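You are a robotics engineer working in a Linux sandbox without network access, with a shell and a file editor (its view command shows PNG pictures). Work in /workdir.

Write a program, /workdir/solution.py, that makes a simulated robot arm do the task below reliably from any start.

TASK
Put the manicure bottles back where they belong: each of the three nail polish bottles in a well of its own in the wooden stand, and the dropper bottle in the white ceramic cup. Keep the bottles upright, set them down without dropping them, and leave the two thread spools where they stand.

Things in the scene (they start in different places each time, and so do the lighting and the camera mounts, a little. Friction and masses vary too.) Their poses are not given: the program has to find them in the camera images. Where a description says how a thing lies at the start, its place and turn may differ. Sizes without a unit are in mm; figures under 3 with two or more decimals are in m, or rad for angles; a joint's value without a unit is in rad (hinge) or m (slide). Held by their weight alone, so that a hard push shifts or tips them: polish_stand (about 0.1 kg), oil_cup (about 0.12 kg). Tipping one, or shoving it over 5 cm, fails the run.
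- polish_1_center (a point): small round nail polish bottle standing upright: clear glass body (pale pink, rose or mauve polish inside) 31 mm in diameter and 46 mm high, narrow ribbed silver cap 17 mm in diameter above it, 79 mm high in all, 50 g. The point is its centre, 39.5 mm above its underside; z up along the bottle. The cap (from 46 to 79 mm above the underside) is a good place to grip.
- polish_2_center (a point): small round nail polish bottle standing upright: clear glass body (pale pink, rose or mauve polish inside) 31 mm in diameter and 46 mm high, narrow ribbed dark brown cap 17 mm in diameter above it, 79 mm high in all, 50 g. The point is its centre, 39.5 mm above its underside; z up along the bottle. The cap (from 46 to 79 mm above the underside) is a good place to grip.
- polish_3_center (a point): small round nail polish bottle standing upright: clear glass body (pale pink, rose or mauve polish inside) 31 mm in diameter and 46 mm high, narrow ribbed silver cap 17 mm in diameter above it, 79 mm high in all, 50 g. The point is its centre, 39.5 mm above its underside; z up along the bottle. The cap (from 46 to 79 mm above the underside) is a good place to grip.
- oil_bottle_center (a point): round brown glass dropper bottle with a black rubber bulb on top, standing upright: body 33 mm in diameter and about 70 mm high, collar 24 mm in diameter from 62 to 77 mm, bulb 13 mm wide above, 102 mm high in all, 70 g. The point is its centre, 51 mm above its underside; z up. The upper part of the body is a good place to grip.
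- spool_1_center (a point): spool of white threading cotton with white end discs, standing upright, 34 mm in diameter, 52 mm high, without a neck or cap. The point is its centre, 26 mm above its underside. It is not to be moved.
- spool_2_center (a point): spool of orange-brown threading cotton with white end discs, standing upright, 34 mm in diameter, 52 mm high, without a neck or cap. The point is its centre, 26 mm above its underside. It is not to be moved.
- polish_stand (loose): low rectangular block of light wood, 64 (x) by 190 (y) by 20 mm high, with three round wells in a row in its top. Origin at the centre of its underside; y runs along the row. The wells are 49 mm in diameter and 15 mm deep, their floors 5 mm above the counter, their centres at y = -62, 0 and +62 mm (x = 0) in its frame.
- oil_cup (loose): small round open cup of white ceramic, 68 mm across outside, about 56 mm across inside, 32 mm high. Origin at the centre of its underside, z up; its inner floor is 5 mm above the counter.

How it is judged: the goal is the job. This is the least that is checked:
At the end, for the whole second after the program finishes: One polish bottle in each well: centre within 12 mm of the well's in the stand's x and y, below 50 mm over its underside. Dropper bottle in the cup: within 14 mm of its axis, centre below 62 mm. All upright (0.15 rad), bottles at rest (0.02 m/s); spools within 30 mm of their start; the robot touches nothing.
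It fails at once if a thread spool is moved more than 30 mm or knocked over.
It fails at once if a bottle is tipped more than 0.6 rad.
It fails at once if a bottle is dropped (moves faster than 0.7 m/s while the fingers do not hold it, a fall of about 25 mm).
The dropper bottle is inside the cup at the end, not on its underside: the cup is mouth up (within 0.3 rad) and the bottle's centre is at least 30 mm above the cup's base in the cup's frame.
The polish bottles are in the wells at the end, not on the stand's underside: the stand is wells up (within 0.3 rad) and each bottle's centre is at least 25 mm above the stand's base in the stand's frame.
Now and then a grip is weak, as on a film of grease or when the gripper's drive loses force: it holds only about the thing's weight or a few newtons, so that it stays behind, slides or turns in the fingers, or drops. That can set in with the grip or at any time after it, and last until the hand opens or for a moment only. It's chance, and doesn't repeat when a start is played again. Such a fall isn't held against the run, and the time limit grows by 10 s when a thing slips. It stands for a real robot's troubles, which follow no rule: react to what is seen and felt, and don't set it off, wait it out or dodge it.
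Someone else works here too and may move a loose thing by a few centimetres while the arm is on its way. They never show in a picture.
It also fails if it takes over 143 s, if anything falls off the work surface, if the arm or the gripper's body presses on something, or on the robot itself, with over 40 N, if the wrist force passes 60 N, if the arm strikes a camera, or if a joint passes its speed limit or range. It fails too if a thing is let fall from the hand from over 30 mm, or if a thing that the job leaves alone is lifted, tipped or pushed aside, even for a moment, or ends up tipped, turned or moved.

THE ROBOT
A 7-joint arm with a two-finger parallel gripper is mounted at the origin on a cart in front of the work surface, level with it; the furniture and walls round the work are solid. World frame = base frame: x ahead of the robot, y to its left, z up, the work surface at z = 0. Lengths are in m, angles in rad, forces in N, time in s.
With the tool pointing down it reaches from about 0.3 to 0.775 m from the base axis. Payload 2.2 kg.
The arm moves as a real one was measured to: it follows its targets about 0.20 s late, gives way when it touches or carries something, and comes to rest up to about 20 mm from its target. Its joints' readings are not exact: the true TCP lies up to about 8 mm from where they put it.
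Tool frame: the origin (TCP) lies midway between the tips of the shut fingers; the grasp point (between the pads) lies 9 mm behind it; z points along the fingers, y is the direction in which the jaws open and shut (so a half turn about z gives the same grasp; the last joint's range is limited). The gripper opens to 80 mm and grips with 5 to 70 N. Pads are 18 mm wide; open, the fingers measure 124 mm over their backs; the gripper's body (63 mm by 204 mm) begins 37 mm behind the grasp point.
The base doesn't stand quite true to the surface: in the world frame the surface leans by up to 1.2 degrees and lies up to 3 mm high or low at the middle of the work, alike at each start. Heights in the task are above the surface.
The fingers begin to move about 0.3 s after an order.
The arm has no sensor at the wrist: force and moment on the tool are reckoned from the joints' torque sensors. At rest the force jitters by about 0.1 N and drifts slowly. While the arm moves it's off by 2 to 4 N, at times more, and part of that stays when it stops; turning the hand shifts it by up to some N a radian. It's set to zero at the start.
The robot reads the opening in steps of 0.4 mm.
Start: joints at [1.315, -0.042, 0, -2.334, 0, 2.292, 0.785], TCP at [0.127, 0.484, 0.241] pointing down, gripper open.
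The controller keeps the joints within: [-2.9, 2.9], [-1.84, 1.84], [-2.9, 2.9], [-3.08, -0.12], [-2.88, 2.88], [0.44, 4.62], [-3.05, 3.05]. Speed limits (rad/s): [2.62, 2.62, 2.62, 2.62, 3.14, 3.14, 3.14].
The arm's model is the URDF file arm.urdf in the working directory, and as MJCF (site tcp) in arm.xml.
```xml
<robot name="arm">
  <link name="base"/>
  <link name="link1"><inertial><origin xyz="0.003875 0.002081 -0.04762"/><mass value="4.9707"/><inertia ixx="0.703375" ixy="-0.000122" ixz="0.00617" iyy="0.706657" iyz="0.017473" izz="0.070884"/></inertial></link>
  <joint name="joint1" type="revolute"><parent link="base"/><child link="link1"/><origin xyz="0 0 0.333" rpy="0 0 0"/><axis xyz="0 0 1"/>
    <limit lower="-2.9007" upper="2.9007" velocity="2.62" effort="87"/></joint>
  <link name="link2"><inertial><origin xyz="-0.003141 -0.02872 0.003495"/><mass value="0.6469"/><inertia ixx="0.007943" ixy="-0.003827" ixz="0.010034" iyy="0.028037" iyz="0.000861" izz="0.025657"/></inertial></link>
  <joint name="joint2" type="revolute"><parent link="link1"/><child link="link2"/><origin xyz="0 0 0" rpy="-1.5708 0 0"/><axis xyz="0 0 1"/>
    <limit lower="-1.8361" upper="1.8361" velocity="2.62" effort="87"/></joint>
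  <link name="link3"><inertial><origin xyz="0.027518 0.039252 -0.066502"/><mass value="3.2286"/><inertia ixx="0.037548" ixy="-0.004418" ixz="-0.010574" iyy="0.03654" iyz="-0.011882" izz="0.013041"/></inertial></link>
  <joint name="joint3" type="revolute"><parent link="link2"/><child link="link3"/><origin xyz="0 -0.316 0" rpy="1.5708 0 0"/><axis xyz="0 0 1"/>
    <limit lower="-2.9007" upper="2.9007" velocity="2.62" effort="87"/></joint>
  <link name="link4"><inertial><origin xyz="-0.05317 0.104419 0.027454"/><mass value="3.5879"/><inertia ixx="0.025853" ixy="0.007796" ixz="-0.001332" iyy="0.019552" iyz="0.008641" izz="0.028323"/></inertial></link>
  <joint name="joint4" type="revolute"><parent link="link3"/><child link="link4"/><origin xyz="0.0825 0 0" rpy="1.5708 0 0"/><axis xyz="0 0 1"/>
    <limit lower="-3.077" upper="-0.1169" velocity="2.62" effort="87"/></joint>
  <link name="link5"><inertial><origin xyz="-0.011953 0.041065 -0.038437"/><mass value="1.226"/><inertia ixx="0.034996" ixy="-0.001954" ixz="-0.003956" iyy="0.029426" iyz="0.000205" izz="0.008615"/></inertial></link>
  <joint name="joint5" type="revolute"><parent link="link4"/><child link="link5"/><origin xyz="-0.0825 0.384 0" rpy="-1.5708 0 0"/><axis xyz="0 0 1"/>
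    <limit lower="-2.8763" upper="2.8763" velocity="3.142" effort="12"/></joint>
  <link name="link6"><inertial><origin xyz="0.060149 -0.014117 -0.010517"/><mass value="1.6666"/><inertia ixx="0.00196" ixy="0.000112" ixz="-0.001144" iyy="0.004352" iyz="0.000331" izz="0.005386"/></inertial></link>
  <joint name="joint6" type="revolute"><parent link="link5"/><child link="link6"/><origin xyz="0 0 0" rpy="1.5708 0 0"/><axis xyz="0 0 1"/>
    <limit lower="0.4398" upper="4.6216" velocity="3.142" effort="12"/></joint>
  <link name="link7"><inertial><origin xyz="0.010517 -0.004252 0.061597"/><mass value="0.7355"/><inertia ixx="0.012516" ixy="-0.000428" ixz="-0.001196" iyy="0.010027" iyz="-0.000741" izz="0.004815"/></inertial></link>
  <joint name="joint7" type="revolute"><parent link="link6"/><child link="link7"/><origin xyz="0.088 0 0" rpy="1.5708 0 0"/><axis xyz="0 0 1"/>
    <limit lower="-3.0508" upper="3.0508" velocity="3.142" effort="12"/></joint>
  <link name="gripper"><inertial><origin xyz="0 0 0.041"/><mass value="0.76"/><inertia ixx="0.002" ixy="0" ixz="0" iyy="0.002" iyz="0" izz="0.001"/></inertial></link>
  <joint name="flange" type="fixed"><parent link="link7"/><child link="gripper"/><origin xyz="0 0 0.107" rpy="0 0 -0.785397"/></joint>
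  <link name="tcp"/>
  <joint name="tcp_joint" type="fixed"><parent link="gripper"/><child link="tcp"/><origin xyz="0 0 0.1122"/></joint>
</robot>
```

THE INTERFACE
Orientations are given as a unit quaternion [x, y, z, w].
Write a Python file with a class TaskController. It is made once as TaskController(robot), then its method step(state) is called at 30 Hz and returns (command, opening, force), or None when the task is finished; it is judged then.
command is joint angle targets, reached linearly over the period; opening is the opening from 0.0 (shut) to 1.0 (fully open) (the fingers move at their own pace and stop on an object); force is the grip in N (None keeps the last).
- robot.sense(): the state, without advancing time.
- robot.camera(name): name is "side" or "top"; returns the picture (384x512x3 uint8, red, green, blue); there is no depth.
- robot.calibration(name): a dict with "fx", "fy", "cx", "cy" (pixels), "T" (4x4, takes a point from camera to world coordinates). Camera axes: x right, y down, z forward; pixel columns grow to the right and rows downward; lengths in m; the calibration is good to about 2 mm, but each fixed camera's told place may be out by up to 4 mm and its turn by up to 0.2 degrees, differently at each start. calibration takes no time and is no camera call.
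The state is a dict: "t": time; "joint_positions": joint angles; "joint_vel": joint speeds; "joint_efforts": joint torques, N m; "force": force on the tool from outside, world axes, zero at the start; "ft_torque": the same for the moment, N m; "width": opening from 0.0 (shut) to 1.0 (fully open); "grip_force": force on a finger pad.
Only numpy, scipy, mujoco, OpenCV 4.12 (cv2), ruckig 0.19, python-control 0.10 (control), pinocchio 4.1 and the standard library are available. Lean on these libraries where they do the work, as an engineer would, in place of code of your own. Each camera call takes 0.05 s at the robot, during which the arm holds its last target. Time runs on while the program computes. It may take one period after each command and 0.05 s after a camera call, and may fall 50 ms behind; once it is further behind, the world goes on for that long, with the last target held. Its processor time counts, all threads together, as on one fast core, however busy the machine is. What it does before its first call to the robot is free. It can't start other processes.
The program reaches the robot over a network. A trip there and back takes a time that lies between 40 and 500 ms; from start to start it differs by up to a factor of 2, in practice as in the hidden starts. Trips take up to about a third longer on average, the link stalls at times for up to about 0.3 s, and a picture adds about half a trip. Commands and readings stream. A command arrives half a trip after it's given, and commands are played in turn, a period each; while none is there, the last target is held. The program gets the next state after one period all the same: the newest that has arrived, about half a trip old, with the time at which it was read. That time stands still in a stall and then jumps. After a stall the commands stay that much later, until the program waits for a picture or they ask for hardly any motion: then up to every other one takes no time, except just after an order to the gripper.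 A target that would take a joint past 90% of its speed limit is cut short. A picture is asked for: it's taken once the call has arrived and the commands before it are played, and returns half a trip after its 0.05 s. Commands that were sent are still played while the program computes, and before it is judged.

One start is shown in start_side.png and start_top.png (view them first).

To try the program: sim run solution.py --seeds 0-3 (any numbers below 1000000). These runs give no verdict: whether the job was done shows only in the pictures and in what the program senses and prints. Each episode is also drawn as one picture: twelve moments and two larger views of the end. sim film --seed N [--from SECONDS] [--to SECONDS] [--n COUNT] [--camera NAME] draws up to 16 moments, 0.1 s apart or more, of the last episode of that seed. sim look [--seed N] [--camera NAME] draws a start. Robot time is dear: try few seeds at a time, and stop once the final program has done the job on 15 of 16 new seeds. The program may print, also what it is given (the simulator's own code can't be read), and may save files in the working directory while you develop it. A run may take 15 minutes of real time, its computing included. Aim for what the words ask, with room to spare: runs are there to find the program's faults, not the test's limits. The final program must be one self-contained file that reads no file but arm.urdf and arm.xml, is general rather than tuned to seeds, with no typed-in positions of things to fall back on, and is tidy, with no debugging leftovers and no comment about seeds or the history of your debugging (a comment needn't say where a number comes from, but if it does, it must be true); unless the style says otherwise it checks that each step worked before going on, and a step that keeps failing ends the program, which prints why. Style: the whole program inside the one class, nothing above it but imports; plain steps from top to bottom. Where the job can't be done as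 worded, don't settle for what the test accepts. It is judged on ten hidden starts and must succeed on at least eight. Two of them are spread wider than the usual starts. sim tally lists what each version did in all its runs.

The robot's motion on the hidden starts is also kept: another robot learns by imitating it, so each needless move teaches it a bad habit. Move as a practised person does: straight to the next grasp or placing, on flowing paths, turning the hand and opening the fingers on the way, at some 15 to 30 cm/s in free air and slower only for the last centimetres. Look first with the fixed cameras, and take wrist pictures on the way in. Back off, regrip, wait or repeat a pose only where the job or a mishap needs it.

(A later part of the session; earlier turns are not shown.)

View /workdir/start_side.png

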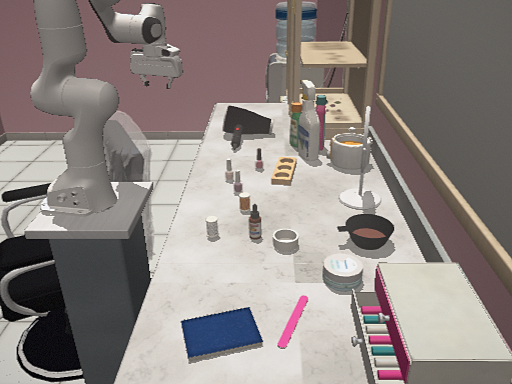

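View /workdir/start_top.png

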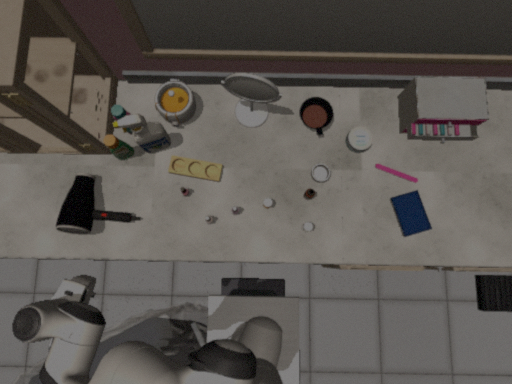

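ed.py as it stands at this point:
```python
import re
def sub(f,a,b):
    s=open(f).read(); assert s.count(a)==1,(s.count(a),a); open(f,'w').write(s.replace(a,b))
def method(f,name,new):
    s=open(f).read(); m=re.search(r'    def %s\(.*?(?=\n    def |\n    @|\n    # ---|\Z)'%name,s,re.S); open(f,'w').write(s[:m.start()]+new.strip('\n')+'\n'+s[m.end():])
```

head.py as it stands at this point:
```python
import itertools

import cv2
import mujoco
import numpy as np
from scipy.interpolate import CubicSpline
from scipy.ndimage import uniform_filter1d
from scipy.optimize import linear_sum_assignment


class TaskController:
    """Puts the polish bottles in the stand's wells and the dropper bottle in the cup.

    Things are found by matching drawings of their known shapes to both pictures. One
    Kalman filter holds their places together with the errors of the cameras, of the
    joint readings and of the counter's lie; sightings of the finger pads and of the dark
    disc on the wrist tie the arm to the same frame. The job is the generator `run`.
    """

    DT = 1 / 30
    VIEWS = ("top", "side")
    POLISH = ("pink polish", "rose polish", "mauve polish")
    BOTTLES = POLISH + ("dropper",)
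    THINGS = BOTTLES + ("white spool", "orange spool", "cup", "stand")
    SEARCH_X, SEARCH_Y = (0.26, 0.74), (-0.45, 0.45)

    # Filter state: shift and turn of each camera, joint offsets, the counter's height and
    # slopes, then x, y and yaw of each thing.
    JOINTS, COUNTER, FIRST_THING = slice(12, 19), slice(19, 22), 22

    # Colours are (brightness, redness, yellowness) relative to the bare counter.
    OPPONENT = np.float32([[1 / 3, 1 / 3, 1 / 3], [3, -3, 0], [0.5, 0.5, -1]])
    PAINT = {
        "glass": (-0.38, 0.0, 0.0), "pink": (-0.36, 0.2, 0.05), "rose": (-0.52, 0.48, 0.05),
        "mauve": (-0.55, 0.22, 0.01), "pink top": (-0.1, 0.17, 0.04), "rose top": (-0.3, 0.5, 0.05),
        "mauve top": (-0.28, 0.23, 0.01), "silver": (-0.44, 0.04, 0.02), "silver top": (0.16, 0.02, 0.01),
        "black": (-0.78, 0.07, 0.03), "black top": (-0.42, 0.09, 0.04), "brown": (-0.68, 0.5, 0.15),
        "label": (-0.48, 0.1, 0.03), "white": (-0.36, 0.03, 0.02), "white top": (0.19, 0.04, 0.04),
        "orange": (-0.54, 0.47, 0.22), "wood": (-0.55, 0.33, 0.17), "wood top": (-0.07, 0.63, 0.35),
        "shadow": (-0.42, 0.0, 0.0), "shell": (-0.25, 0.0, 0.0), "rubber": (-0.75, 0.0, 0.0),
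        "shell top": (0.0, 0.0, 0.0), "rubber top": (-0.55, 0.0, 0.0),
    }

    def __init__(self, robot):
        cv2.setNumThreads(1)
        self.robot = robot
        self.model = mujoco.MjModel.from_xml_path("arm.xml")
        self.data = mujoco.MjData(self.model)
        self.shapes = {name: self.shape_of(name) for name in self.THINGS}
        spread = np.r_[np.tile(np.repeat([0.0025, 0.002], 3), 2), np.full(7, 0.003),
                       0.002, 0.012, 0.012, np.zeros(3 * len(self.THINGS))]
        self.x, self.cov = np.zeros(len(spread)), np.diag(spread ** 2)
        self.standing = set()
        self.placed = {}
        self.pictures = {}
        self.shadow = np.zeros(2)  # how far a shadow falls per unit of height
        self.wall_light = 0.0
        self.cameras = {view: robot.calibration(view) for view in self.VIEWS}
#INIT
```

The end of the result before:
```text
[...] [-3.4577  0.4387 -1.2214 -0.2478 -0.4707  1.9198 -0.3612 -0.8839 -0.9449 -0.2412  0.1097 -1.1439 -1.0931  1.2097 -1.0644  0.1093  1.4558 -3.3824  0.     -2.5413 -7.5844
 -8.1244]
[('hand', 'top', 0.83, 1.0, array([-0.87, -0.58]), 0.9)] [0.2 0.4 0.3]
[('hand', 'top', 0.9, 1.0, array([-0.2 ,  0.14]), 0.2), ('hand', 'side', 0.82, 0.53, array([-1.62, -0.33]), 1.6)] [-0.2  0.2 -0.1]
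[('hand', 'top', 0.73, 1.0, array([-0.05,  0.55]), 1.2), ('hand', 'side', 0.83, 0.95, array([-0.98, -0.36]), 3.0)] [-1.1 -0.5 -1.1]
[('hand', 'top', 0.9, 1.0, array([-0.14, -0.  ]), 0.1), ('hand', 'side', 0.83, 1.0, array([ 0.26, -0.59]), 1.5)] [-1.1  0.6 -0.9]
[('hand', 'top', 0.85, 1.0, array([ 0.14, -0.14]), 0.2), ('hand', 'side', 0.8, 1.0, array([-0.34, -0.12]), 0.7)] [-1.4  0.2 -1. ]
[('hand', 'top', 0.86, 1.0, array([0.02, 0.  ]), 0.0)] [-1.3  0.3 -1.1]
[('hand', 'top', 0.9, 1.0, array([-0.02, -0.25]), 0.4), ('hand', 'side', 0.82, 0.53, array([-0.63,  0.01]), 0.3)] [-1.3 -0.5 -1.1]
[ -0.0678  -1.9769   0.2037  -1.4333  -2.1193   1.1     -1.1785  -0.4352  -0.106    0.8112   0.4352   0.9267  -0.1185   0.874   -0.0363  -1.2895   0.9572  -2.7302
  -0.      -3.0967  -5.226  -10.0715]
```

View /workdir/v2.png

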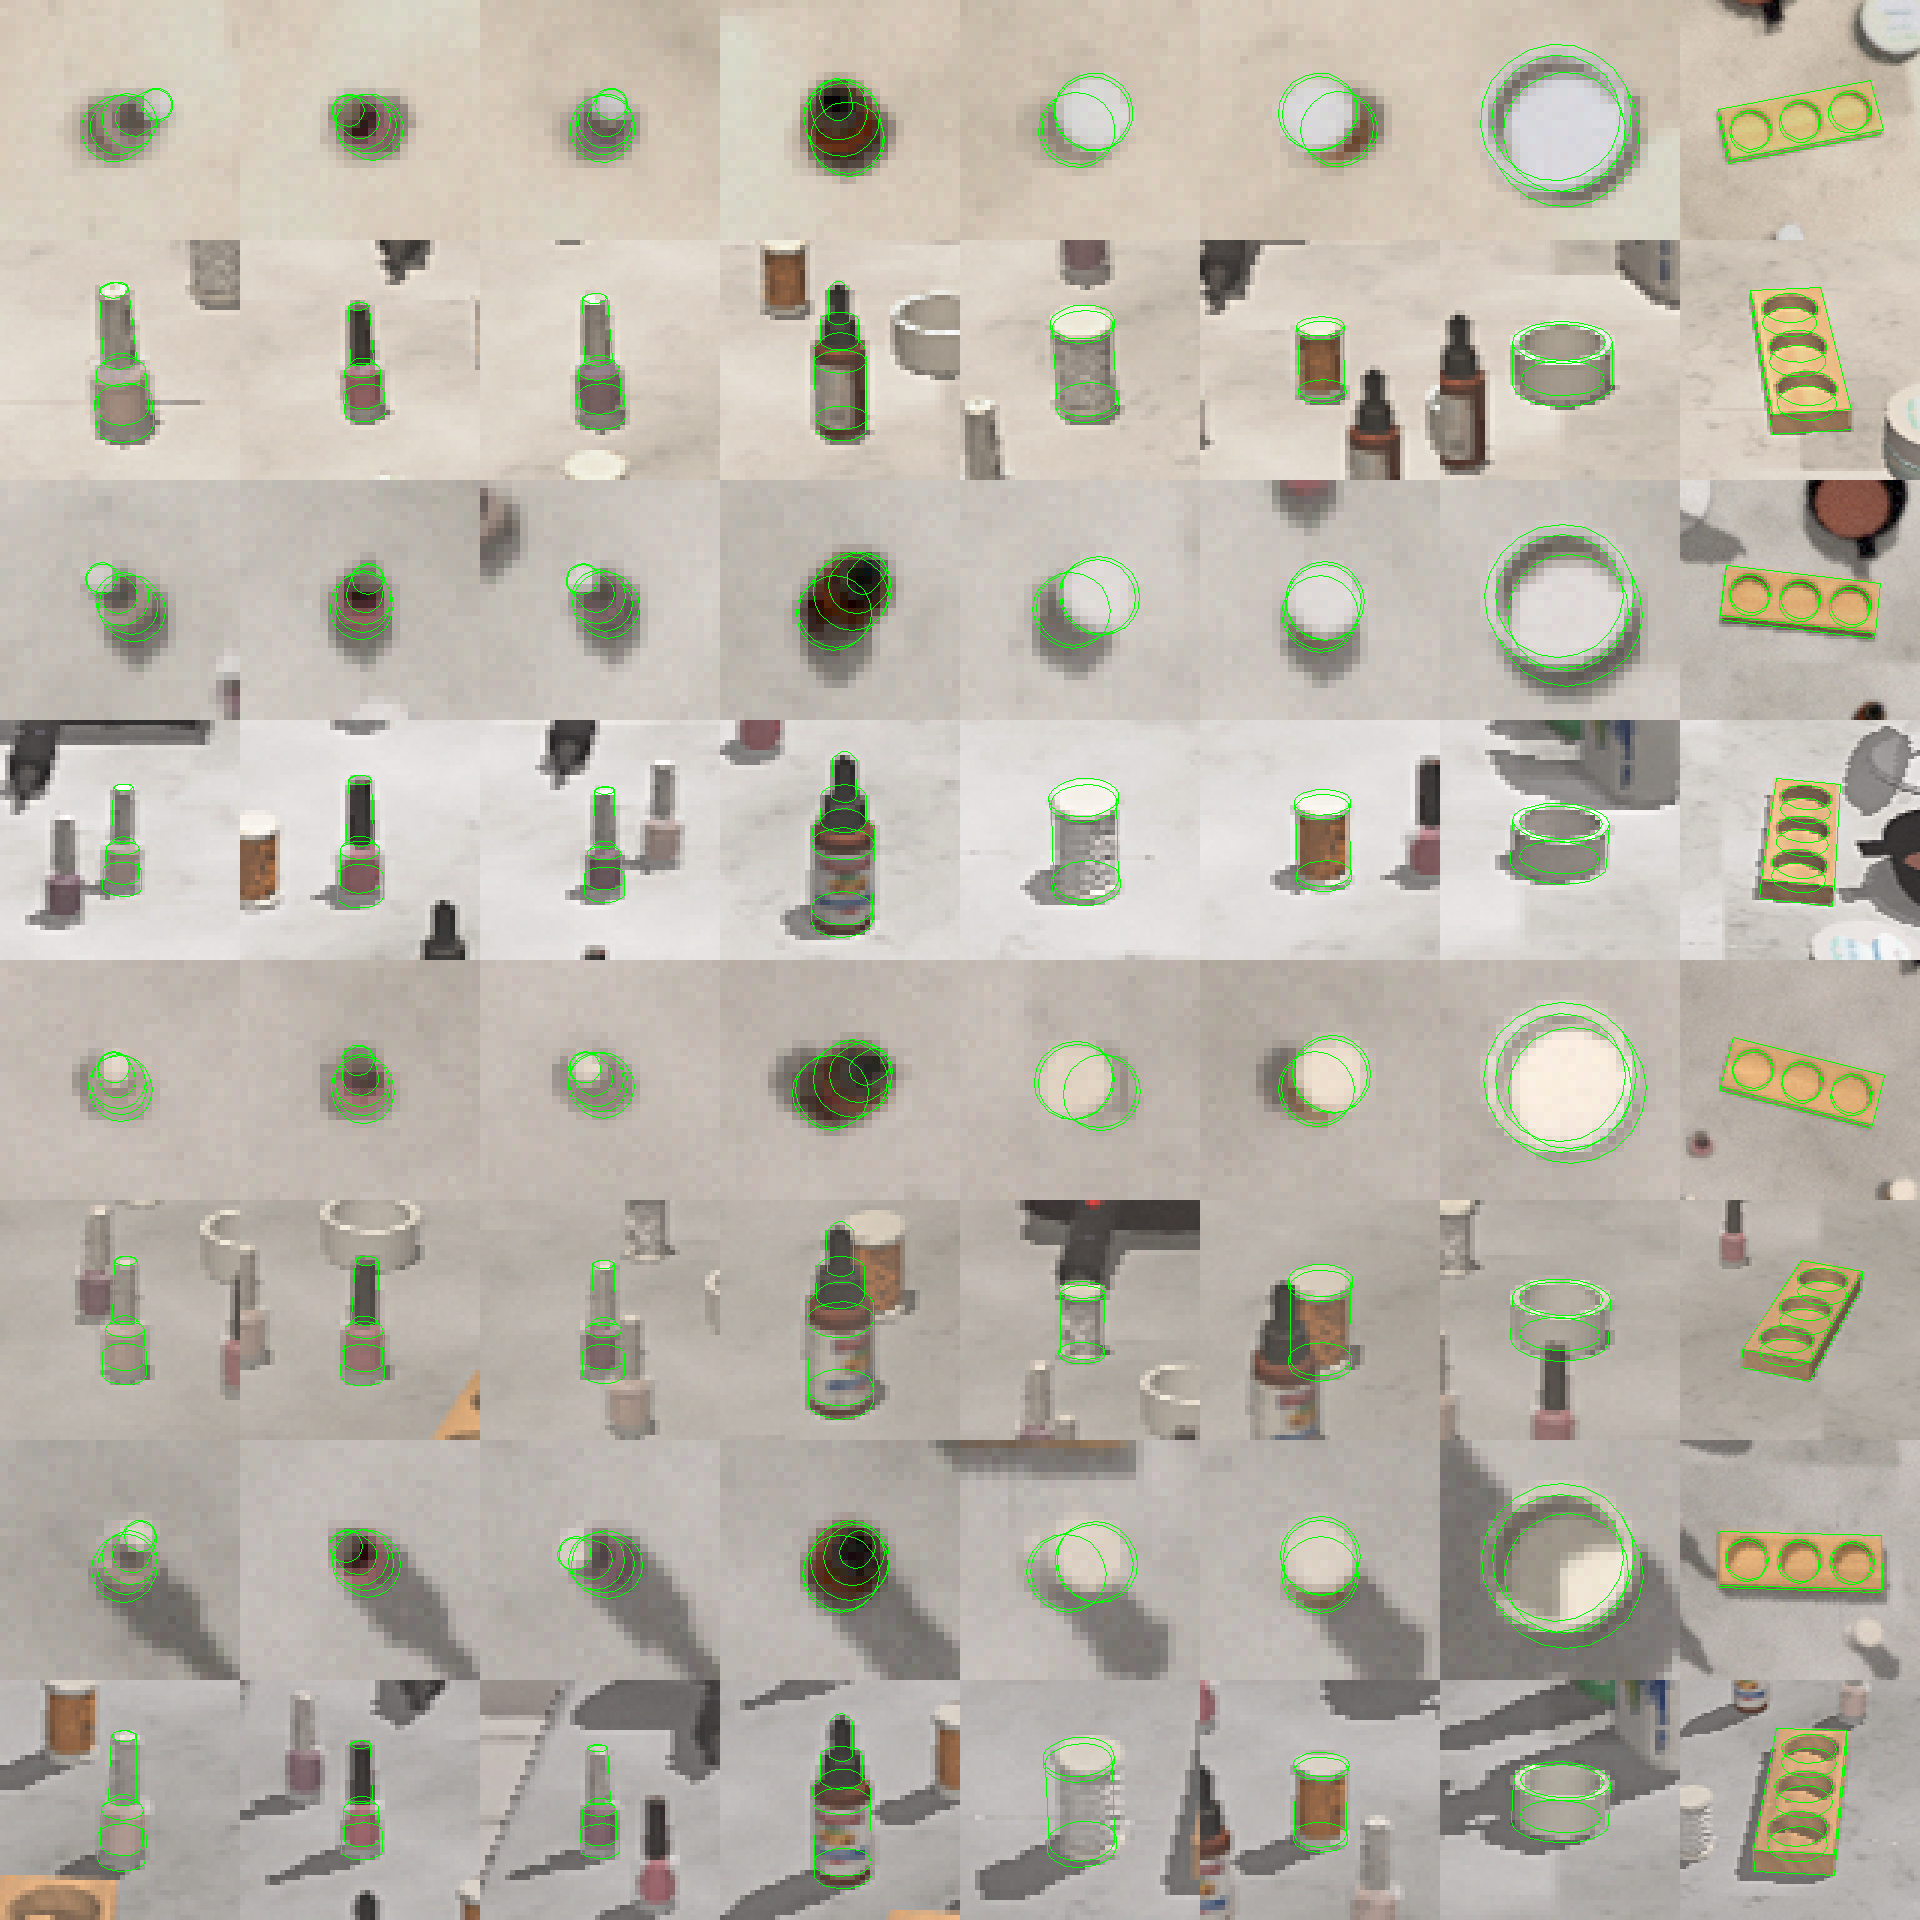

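```bash
cd /workdir; python - <<'E'
from ed import *
sub('head.py','from scipy.interpolate import CubicSpline\nfrom scipy.ndimage import uniform_filter1d\n','')
sub('head.py','#INIT\n','''        self.state = robot.sense()
        self.joints = np.array(self.state["joint_positions"])
        position, axes = self.forward(self.joints)
        self.target = np.r_[position, np.arctan2(axes[1, 0], axes[0, 0])]  # x, y, z, yaw
        self.recent = deque([position] * 16, maxlen=16)
        self.trim, self.sliding = np.zeros(3), np.zeros(7)
        self.opening = 0.08
        self.job = self.run()

    def step(self, state):
        self.state = state
        try:
            return next(self.job, None)
        except RuntimeError as reason:
            print(f"Stopped: {reason}")
            return None

''')
sub('head.py','import itertools\n','import itertools\nfrom collections import deque\n')
sub('head.py','''(-0.45, 0.45)
''','''(-0.45, 0.45)
    WELLS = (-0.062, 0.0, 0.062)
    FLOOR = 0.005
    OPEN, GRIP_FORCE = 0.048, 25.0
    BROADSIDE = np.pi / 2  # the hand's yaw at which the side camera sees both pads

    # The servo, roughly: stiffness at the joints and at the flange, and joint friction.
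    JOINT_STIFFNESS = np.diag([50, 28, 49, 22, 35, 24, 10])
    FLANGE_STIFFNESS = np.diag([330, 330, 330, 11, 11, 11])
    FRICTION = np.array([0.75, 0.8, 0.0, 0.65, 0.0, 0.5, 0.25])
''')
E
cat > job.py <<'E'
    # ------------------------------------------------------------------ the job

    def run(self):
        self.survey()
        while len(self.placed) < len(self.BOTTLES):
            name, seat = self.choose_next()
            yield from self.pick(name, seat)
            yield from self.place(name, seat)
        yield from self.follow(self.line(self.target + [0, 0, 0.09, 0], 0.2))
        yield from self.look()

    def survey(self):
        self.take_pictures()
        self.light_background = cv2.erode(np.float32(self.pictures["side"]["colours"][..., 0] > -0.5), np.ones((3, 3)))
        self.find_stand()
        self.find_round_things(("rose polish", "dropper", "orange spool"))
        self.find_light()
        self.standing &= {"stand"}
        for name in self.find_round_things(self.THINGS[:-1]):
            self.measure(name)

    def pick(self, name, seat):
        height, grip_height, thickness = self.grip_of(name)
        yaw = self.choose_yaw(name, self.pose(name), self.poses(), self.target[3])[0]
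        self.opening = self.OPEN
        yield from self.follow(self.arc(self.aim(self.pose(name), height + 0.022, yaw)))
        yield from self.look()
        yield from self.follow(self.line(self.aim(self.pose(name), grip_height, yaw), 0.1))
        yield from self.wait(lambda: np.all(np.abs(self.error()) < [0.002, 0.002, 0.012]), 1.0)
        self.opening = 0.0
        yield from self.wait(lambda: self.state["grip_force"] > 0.6 * self.GRIP_FORCE, 1.5)
        print(name, "grip", self.state["t"], self.state["width"] * 80, self.state["grip_force"], (self.error() * 1000).round(1))
        self.hang = grip_height - self.error()[2]
        self.standing.remove(name)

    def place(self, name, seat):
        height, grip_height, thickness = self.grip_of(name)
        yaw = self.choose_yaw(name, self.seat_pose(seat), self.poses(), self.target[3])[0]
        rim = 0.032 if name == "dropper" else 0.02
        yield from self.follow(self.arc(self.aim(self.seat_pose(seat), rim + 0.025 + self.hang, yaw), self.hang))
        yield from self.look(name)
        seated = self.aim(self.seat_pose(seat), self.FLOOR + self.hang, yaw)
        unloaded = self.robot.sense()["force"][2]

        def touched():
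            return self.state["force"][2] - unloaded > 4

        path = self.line(seated + [0, 0, 0.006, 0], 0.08)
        creep = self.profile(0.022, 0.025, len(path) - 9)
        path = self.padded(path, len(creep)) - np.outer(creep, [0, 0, 0.022, 0])
        yield from self.follow(path, touched, trimmed=(1, 1, 0))
        self.target[2] -= self.error()[2]
        print(name, "touch", self.state["t"], self.state["force"][2] - unloaded, ((self.target - seated)[:3] * 1000 - self.error() * 1000).round(1))
        self.opening = self.OPEN
        yield from self.wait(lambda: 0.08 * self.state["width"] > thickness + 0.006, 1.5, trimmed=0)
        self.placed[name] = seat
        self.put(name, self.seat_pose(seat))

    def look(self, held=None):
        yield from self.wait(lambda: np.abs(self.state["joint_vel"]).max() < 0.1, 0.5)
        self.take_pictures()
        if not held:
            self.measure_hand()

    # ------------------------------------------------------------------ planning

    @staticmethod
    def grip_of(name):
        """A bottle's height, the height of the fingertips when gripping, and its thickness there."""
        return (0.102, 0.064, 0.024) if name == "dropper" else (0.079, 0.054, 0.017)

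    def poses(self):
        return {name: self.pose(name) for name in self.standing}

    def seat_pose(self, seat):
        holder, along = seat
        return np.r_[self.on_counter(self.pose(holder), [0, along, 0])[:2], 0]

    def choose_next(self):
        """First bottle and seat of the order with the least travel and the most room for the hand."""
        todo = [name for name in self.BOTTLES if name not in self.placed]
        seats = {seat: self.seat_pose(seat) for seat in [("cup", 0.0)] + [("stand", y) for y in self.WELLS]
                 if seat not in self.placed.values()}
        poses, costs = self.poses(), {}

        def cost_of(moves):
            cost, hand = 0, self.target
            for k, (name, seat) in enumerate(moves):
                key = frozenset(moves[:k]), name, seat
                if key not in costs:
                    scene = poses | {done: seats[its_seat] for done, its_seat in moves[:k]}
                    costs[key] = sum(self.choose_yaw(name, at, scene, self.BROADSIDE)[1] for at in (poses[name], seats[seat]))
                cost += costs[key] + math.dist(hand[:2], poses[name][:2]) + 1.5 * math.dist(poses[name][:2], seats[seat][:2])
                hand = seats[seat]
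            return cost

        plans = [list(zip(order, chosen)) for order in itertools.permutations(todo) for chosen in itertools.permutations(seats)
                 if all((name == "dropper") == (seat[0] == "cup") for name, seat in zip(order, chosen))]
        return min(plans, key=cost_of)[0]

    def obstacles(self, poses):
        """Things as upright cylinders: rows of x, y, radius and height."""
        rows = []
        for name, (x, y, yaw) in poses.items():
            if name == "stand":
                rows += [(x - along * np.sin(yaw), y + along * np.cos(yaw), 0.045, 0.02) for along in self.WELLS]
            elif name == "cup":
                rows.append((x, y, 0.034, 0.032))
            elif name == "dropper":
                rows += [(x, y, 0.017, 0.082), (x, y, 0.007, 0.107)]
            else:
                rows += [(x, y, 0.017, 0.052)] + [(x, y, 0.009, 0.084)] * (name in self.POLISH)
        return np.array(rows)

    def hand_gaps(self, hand_poses, obstacles):
        """For palm, fingers and fingertips: (height over the TCP, level gaps by hand pose and obstacle)."""
        dx, dy = (obstacles[:, k] - hand_poses[:, k, None] for k in (0, 1))
        cos, sin = np.cos(hand_poses[:, 3:]), np.sin(hand_poses[:, 3:])
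        across, along = np.abs(dx * cos + dy * sin), np.abs(dx * sin - dy * cos)
        blocks = ((0.046, 0.032, 0.102), (0.018, 0.011, self.OPEN / 2 + 0.025), (0.0, 0.01, self.OPEN / 2 + 0.015))
        return [(over, np.hypot((across - half_width).clip(0), (along - half_length).clip(0)) - obstacles[:, 2])
                for over, half_width, half_length in blocks]

    def choose_yaw(self, name, at, poses, yaw_before):
        """The hand's yaw for gripping or releasing a bottle at a place, and the cost of working there."""
        obstacles = self.obstacles({other: pose for other, pose in poses.items() if other != name})
        yaws = self.BROADSIDE + np.linspace(-1.2, 1.2, 25)
        hand_poses = np.c_[np.tile(at, (len(yaws), 1)), yaws]
        tips = self.grip_of(name)[1]
        room = np.min([np.maximum(gaps, tips + over - obstacles[:, 3]).min(axis=1)
                       for over, gaps in self.hand_gaps(hand_poses, obstacles)], axis=0)
        costs = 60 * (0.014 - room).clip(0) + 0.25 * (yaws - self.BROADSIDE) ** 2 + 0.05 * np.abs(yaws - yaw_before)
        sight = self.camera_frame("side")[0] - [at[0], at[1], 0]
        share = (obstacles[:, :2] - at[:2]) @ sight[:2] / (sight[:2] @ sight[:2])
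        aside = np.linalg.norm(obstacles[:, :2] - at[:2] - np.outer(share, sight[:2]), axis=1) - obstacles[:, 2]
        hidden_height = np.max((obstacles[:, 3] - share * sight[2]) * (share > 0.03) * (aside < 0.008), initial=0)
        return yaws[np.argmin(costs)], costs.min() + 4 * hidden_height

    def aim(self, pose, height, yaw):
        """The target, as the joints will read it, that puts the TCP at a height over a place."""
        point = self.on_counter(pose, [0, 0, height])
        joints = self.inverse(np.r_[point, yaw], self.joints)
        return np.r_[2 * point - self.forward(joints + self.x[self.JOINTS])[0], yaw]

    def profile(self, length, speed, delay=0):
        """Progress from 0 to 1, period by period, with soft start and stop."""
        pace = np.convolve(np.ones(int(length / speed / self.DT) + 1), np.hanning(13)[1:-1])
        return np.r_[np.zeros(delay), np.cumsum(pace) / pace.sum()]

    @staticmethod
    def padded(path, count):
        return path[np.minimum(np.arange(count), len(path) - 1)]

    def line(self, goal, speed):
        """A mainly vertical move that makes its small sideways correction at once."""
        move = goal - self.target
        down = self.profile(np.linalg.norm(move[:3]), speed)
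        across = self.padded(self.profile(np.linalg.norm(move[:2]), speed), len(down))
        return self.target + np.c_[across, across, down, across] * move

    def arc(self, goal, hang=0.0):
        """Up, across and down in one sweep, as high as the things on the way demand."""
        start, move = self.target, goal - self.target
        length = np.linalg.norm(move[:2])
        progress = self.profile(max(length, 0.2 * abs(move[3])), min(0.28, 0.1 + 1.2 * length))
        level = start + np.outer(progress, move)
        obstacles = self.obstacles(self.poses())
        from_ends = length * np.minimum(progress, 1 - progress)
        berth = np.minimum(0.045, 0.012 + from_ends)[:, None]
        blocks = self.hand_gaps(level, obstacles)
        if hang:
            blocks.append((-hang, np.linalg.norm(level[:, None, :2] - obstacles[:, :2], axis=2) - obstacles[:, 2] - 0.017))
        needed = np.max([((gaps < berth) * obstacles[:, 3]).max(axis=1) - over for over, gaps in blocks], axis=0) + 0.02
        needed[from_ends < 0.002] = 0
        top = max(needed.max() + 0.004, start[2], goal[2])
        rise = start[2] + (top - start[2]) * self.profile(top - start[2], 0.2)
        sink = (top - goal[2]) * self.profile(top - goal[2], 0.17)
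        ticks = np.arange(len(level))
        set_off = max(0, np.max(np.searchsorted(rise, needed) - ticks))
        allowed = np.searchsorted(sink, top - needed)
        sink_from = set_off + max(0, len(level) - len(sink), np.max((ticks - allowed + 1)[allowed < len(sink)], initial=0))
        count = max(len(rise), sink_from + len(sink))
        path = self.padded(np.r_[np.tile(start, (set_off, 1)), level], count)
        path[:, 2] = self.padded(rise, count) - self.padded(np.r_[np.zeros(sink_from), sink], count)
        return path

    # ------------------------------------------------------------------ moving

    def follow(self, path, until=lambda: False, trimmed=1):
        """Play a path; returns True if `until` ended it. `trimmed` picks the axes with feedback."""
        for target in path:
            if until():
                return True
            yield self.command(target, trimmed)
        return until()

    def wait(self, until, seconds, trimmed=1):
        return (yield from self.follow([self.target] * round(seconds / self.DT), until, trimmed))

    def error(self):
        return self.target[:3] - self.forward(self.state["joint_positions"])[0]

    def command(self, target, trimmed):
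        """Joint targets that allow for friction and sag, with slow feedback on what error remains."""
        self.recent.append(target[:3].copy())
        due = np.array(self.recent)[:-5]  # the arm should be somewhere among these earlier targets
        position = self.forward(self.state["joint_positions"])[0]
        stray = position.clip(due.min(axis=0), due.max(axis=0)) - position
        self.trim *= np.exp(-np.linalg.norm(target[:2] - self.target[:2]) / 0.1)
        self.trim = (self.trim + 2.5 * self.DT * stray.clip(-0.005, 0.005) * trimmed).clip(-0.015, 0.015)
        joints = self.inverse(target, self.joints)
        self.sliding = (self.sliding + ((joints - self.joints) / 0.003).clip(-0.35, 0.35)).clip(-1, 1)
        self.target, self.joints = np.array(target), joints
        joints = self.inverse(target + np.r_[self.trim, 0], joints)
        jacobian = np.zeros((6, 7))
        mujoco.mj_jacBody(self.model, self.data, jacobian[:3], jacobian[3:], self.model.body("gripper").id)
        stiffness = self.JOINT_STIFFNESS + jacobian.T @ self.FLANGE_STIFFNESS @ jacobian
        lead = np.linalg.solve(stiffness, self.FRICTION * self.sliding + 2.3 * jacobian[2])
        return joints + lead, self.opening / 0.08, self.GRIP_FORCE

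E
cat > tail.py <<'E'

    def inverse(self, target, joints):
        """Joint angles for a target with the hand pointing down; joint 3 stays as it is."""
        joints, free, jacobian = joints.copy(), [0, 1, 3, 4, 5, 6], np.zeros((6, 7))
        wanted = self.turn(target[3]) * [1, -1, -1]
        for _ in range(40):
            position, axes = self.forward(joints)
            mujoco.mj_comPos(self.model, self.data)
            error = np.r_[target[:3] - position, cv2.Rodrigues(wanted @ axes.T)[0].ravel()]
            if np.abs(error).max() < 2e-5:
                return joints
            mujoco.mj_jacSite(self.model, self.data, jacobian[:3], jacobian[3:], 0)
            change = np.linalg.solve(jacobian[:, free], error)
            joints[free] += change * min(1, 0.3 / np.abs(change).max())
        raise RuntimeError(f"the hand cannot reach {np.round(target[:3], 3)}")
E
cat > wrap.py <<'E'


import pickle, time
Base = TaskController
class TaskController(Base):
    def __init__(s, robot):
        s.log=[]; s.shots=[]; s.raw={}; outer=s
        class R:
            sense=robot.sense; calibration=robot.calibration
            def camera(v): outer.raw[v]=robot.camera(v); return outer.raw[v]
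        super().__init__(R)
    def take_pictures(s,*a):
        super().take_pictures(*a)
        s.shots.append(dict(s.raw,states={v:s.pictures[v]['state'] for v in s.VIEWS},x=s.x.copy(),cov=s.cov.copy(),standing=set(s.standing),placed=dict(s.placed),target=s.target.copy(),i=len(s.log),now=getattr(s,'now',None),hang=getattr(s,'hang',0)))
    def pick(s,*a): s.now=('pick',*a); return (yield from super().pick(*a))
    def place(s,*a): s.now=('place',*a); return (yield from super().place(*a))
    def step(s,st):
        try: o=super().step(st)
        except Exception:
            import traceback; print(traceback.format_exc()); o=None
        s.log.append((st,o,s.target.copy(),s.trim.copy()))
        if o is None:
            f=f'data/run_{time.time_ns()}.pkl'; print('FILE',f)
            pickle.dump(dict(log=s.log,shots=s.shots,cams=s.cameras,shadow=s.shadow,wall=s.wall_light,obs=getattr(s,'obs',[]),x=s.x),open(f,'wb'))
        return o
E
cat > go.sh <<'E'
cd /workdir
cat head.py job.py vision.py tail.py > full.py; grep -v '#DBG' full.py > solution.py; cat full.py wrap.py $2 > dev.py
[ -z "$1" ] && exit
sim run dev.py --seeds $1 > run.out; grep -v FILE run.out
awk '/^seed [0-9]+:/{s=$2+0} /FILE/{system("mv " $2 " data/r" s ".pkl")}' run.out
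E
bash go.sh 0-2
```

```text
seed 0: ran (4.43 s, 2.73 s of it while the program computed)
  peaks (forces smoothed over 0.04 s; joint_speed as a share of its limit): {'wrist_N': 0.03, 'joint_speed': 0.0}
  printed:
    Traceback (most recent call last):
      File "/workdir/dev.py", line 730, in step
        try: o=super().step(st)
               ~~~~~~~~~~~~^^^^
      File "/workdir/dev.py", line 79, in step
        return next(self.job, None)
      File "/workdir/dev.py", line 89, in run
        name, seat = self.choose_next()
                     ~~~~~~~~~~~~~~~~^^
      File "/workdir/dev.py", line 182, in choose_next
        return min(plans, key=cost_of)[0]
               ~~~^^^^^^^^^^^^^^^^^^^^
      File "/workdir/dev.py", line 176, in cost_of
        cost += costs[key] + math.dist(hand[:2], poses[name][:2]) + 1.5 * math.dist(poses[name][:2], seats[seat][:2])
                             ^^^^
    NameError: name 'math' is not defined. Did you forget to import 'math'?
    
seed 1: ran (4.72 s, 2.94 s of it while the program computed)
  peaks (forces smoothed over 0.04 s; joint_speed as a share of its limit): {'wrist_N': 0.03, 'joint_speed': 0.0}
  printed:
    Traceback (most recent call last):
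      File "/workdir/dev.py", line 730, in step
        try: o=super().step(st)
               ~~~~~~~~~~~~^^^^
      File "/workdir/dev.py", line 79, in step
        return next(self.job, None)
      File "/workdir/dev.py", line 89, in run
        name, seat = self.choose_next()
                     ~~~~~~~~~~~~~~~~^^
      File "/workdir/dev.py", line 182, in choose_next
        return min(plans, key=cost_of)[0]
               ~~~^^^^^^^^^^^^^^^^^^^^
      File "/workdir/dev.py", line 176, in cost_of
        cost += costs[key] + math.dist(hand[:2], poses[name][:2]) + 1.5 * math.dist(poses[name][:2], seats[seat][:2])
                             ^^^^
    NameError: name 'math' is not defined. Did you forget to import 'math'?
    
seed 2: ran (3.78 s, 1.91 s of it while the program computed)
  peaks (forces smoothed over 0.04 s; joint_speed as a share of its limit): {'wrist_N': 0.03, 'joint_speed': 0.0}
  printed:
    Traceback (most recent call last):
      File "/workdir/dev.py", line 730, in step
        try: o=super().step(st)
               ~~~~~~~~~~~~^^^^
      File "/workdir/dev.py", line 79, in step
        return next(self.job, None)
      File "/workdir/dev.py", line 89, in run
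        name, seat = self.choose_next()
                     ~~~~~~~~~~~~~~~~^^
      File "/workdir/dev.py", line 182, in choose_next
        return min(plans, key=cost_of)[0]
               ~~~^^^^^^^^^^^^^^^^^^^^
      File "/workdir/dev.py", line 176, in cost_of
        cost += costs[key] + math.dist(hand[:2], poses[name][:2]) + 1.5 * math.dist(poses[name][:2], seats[seat][:2])
                             ^^^^
    NameError: name 'math' is not defined. Did you forget to import 'math'?
    
3 run
```

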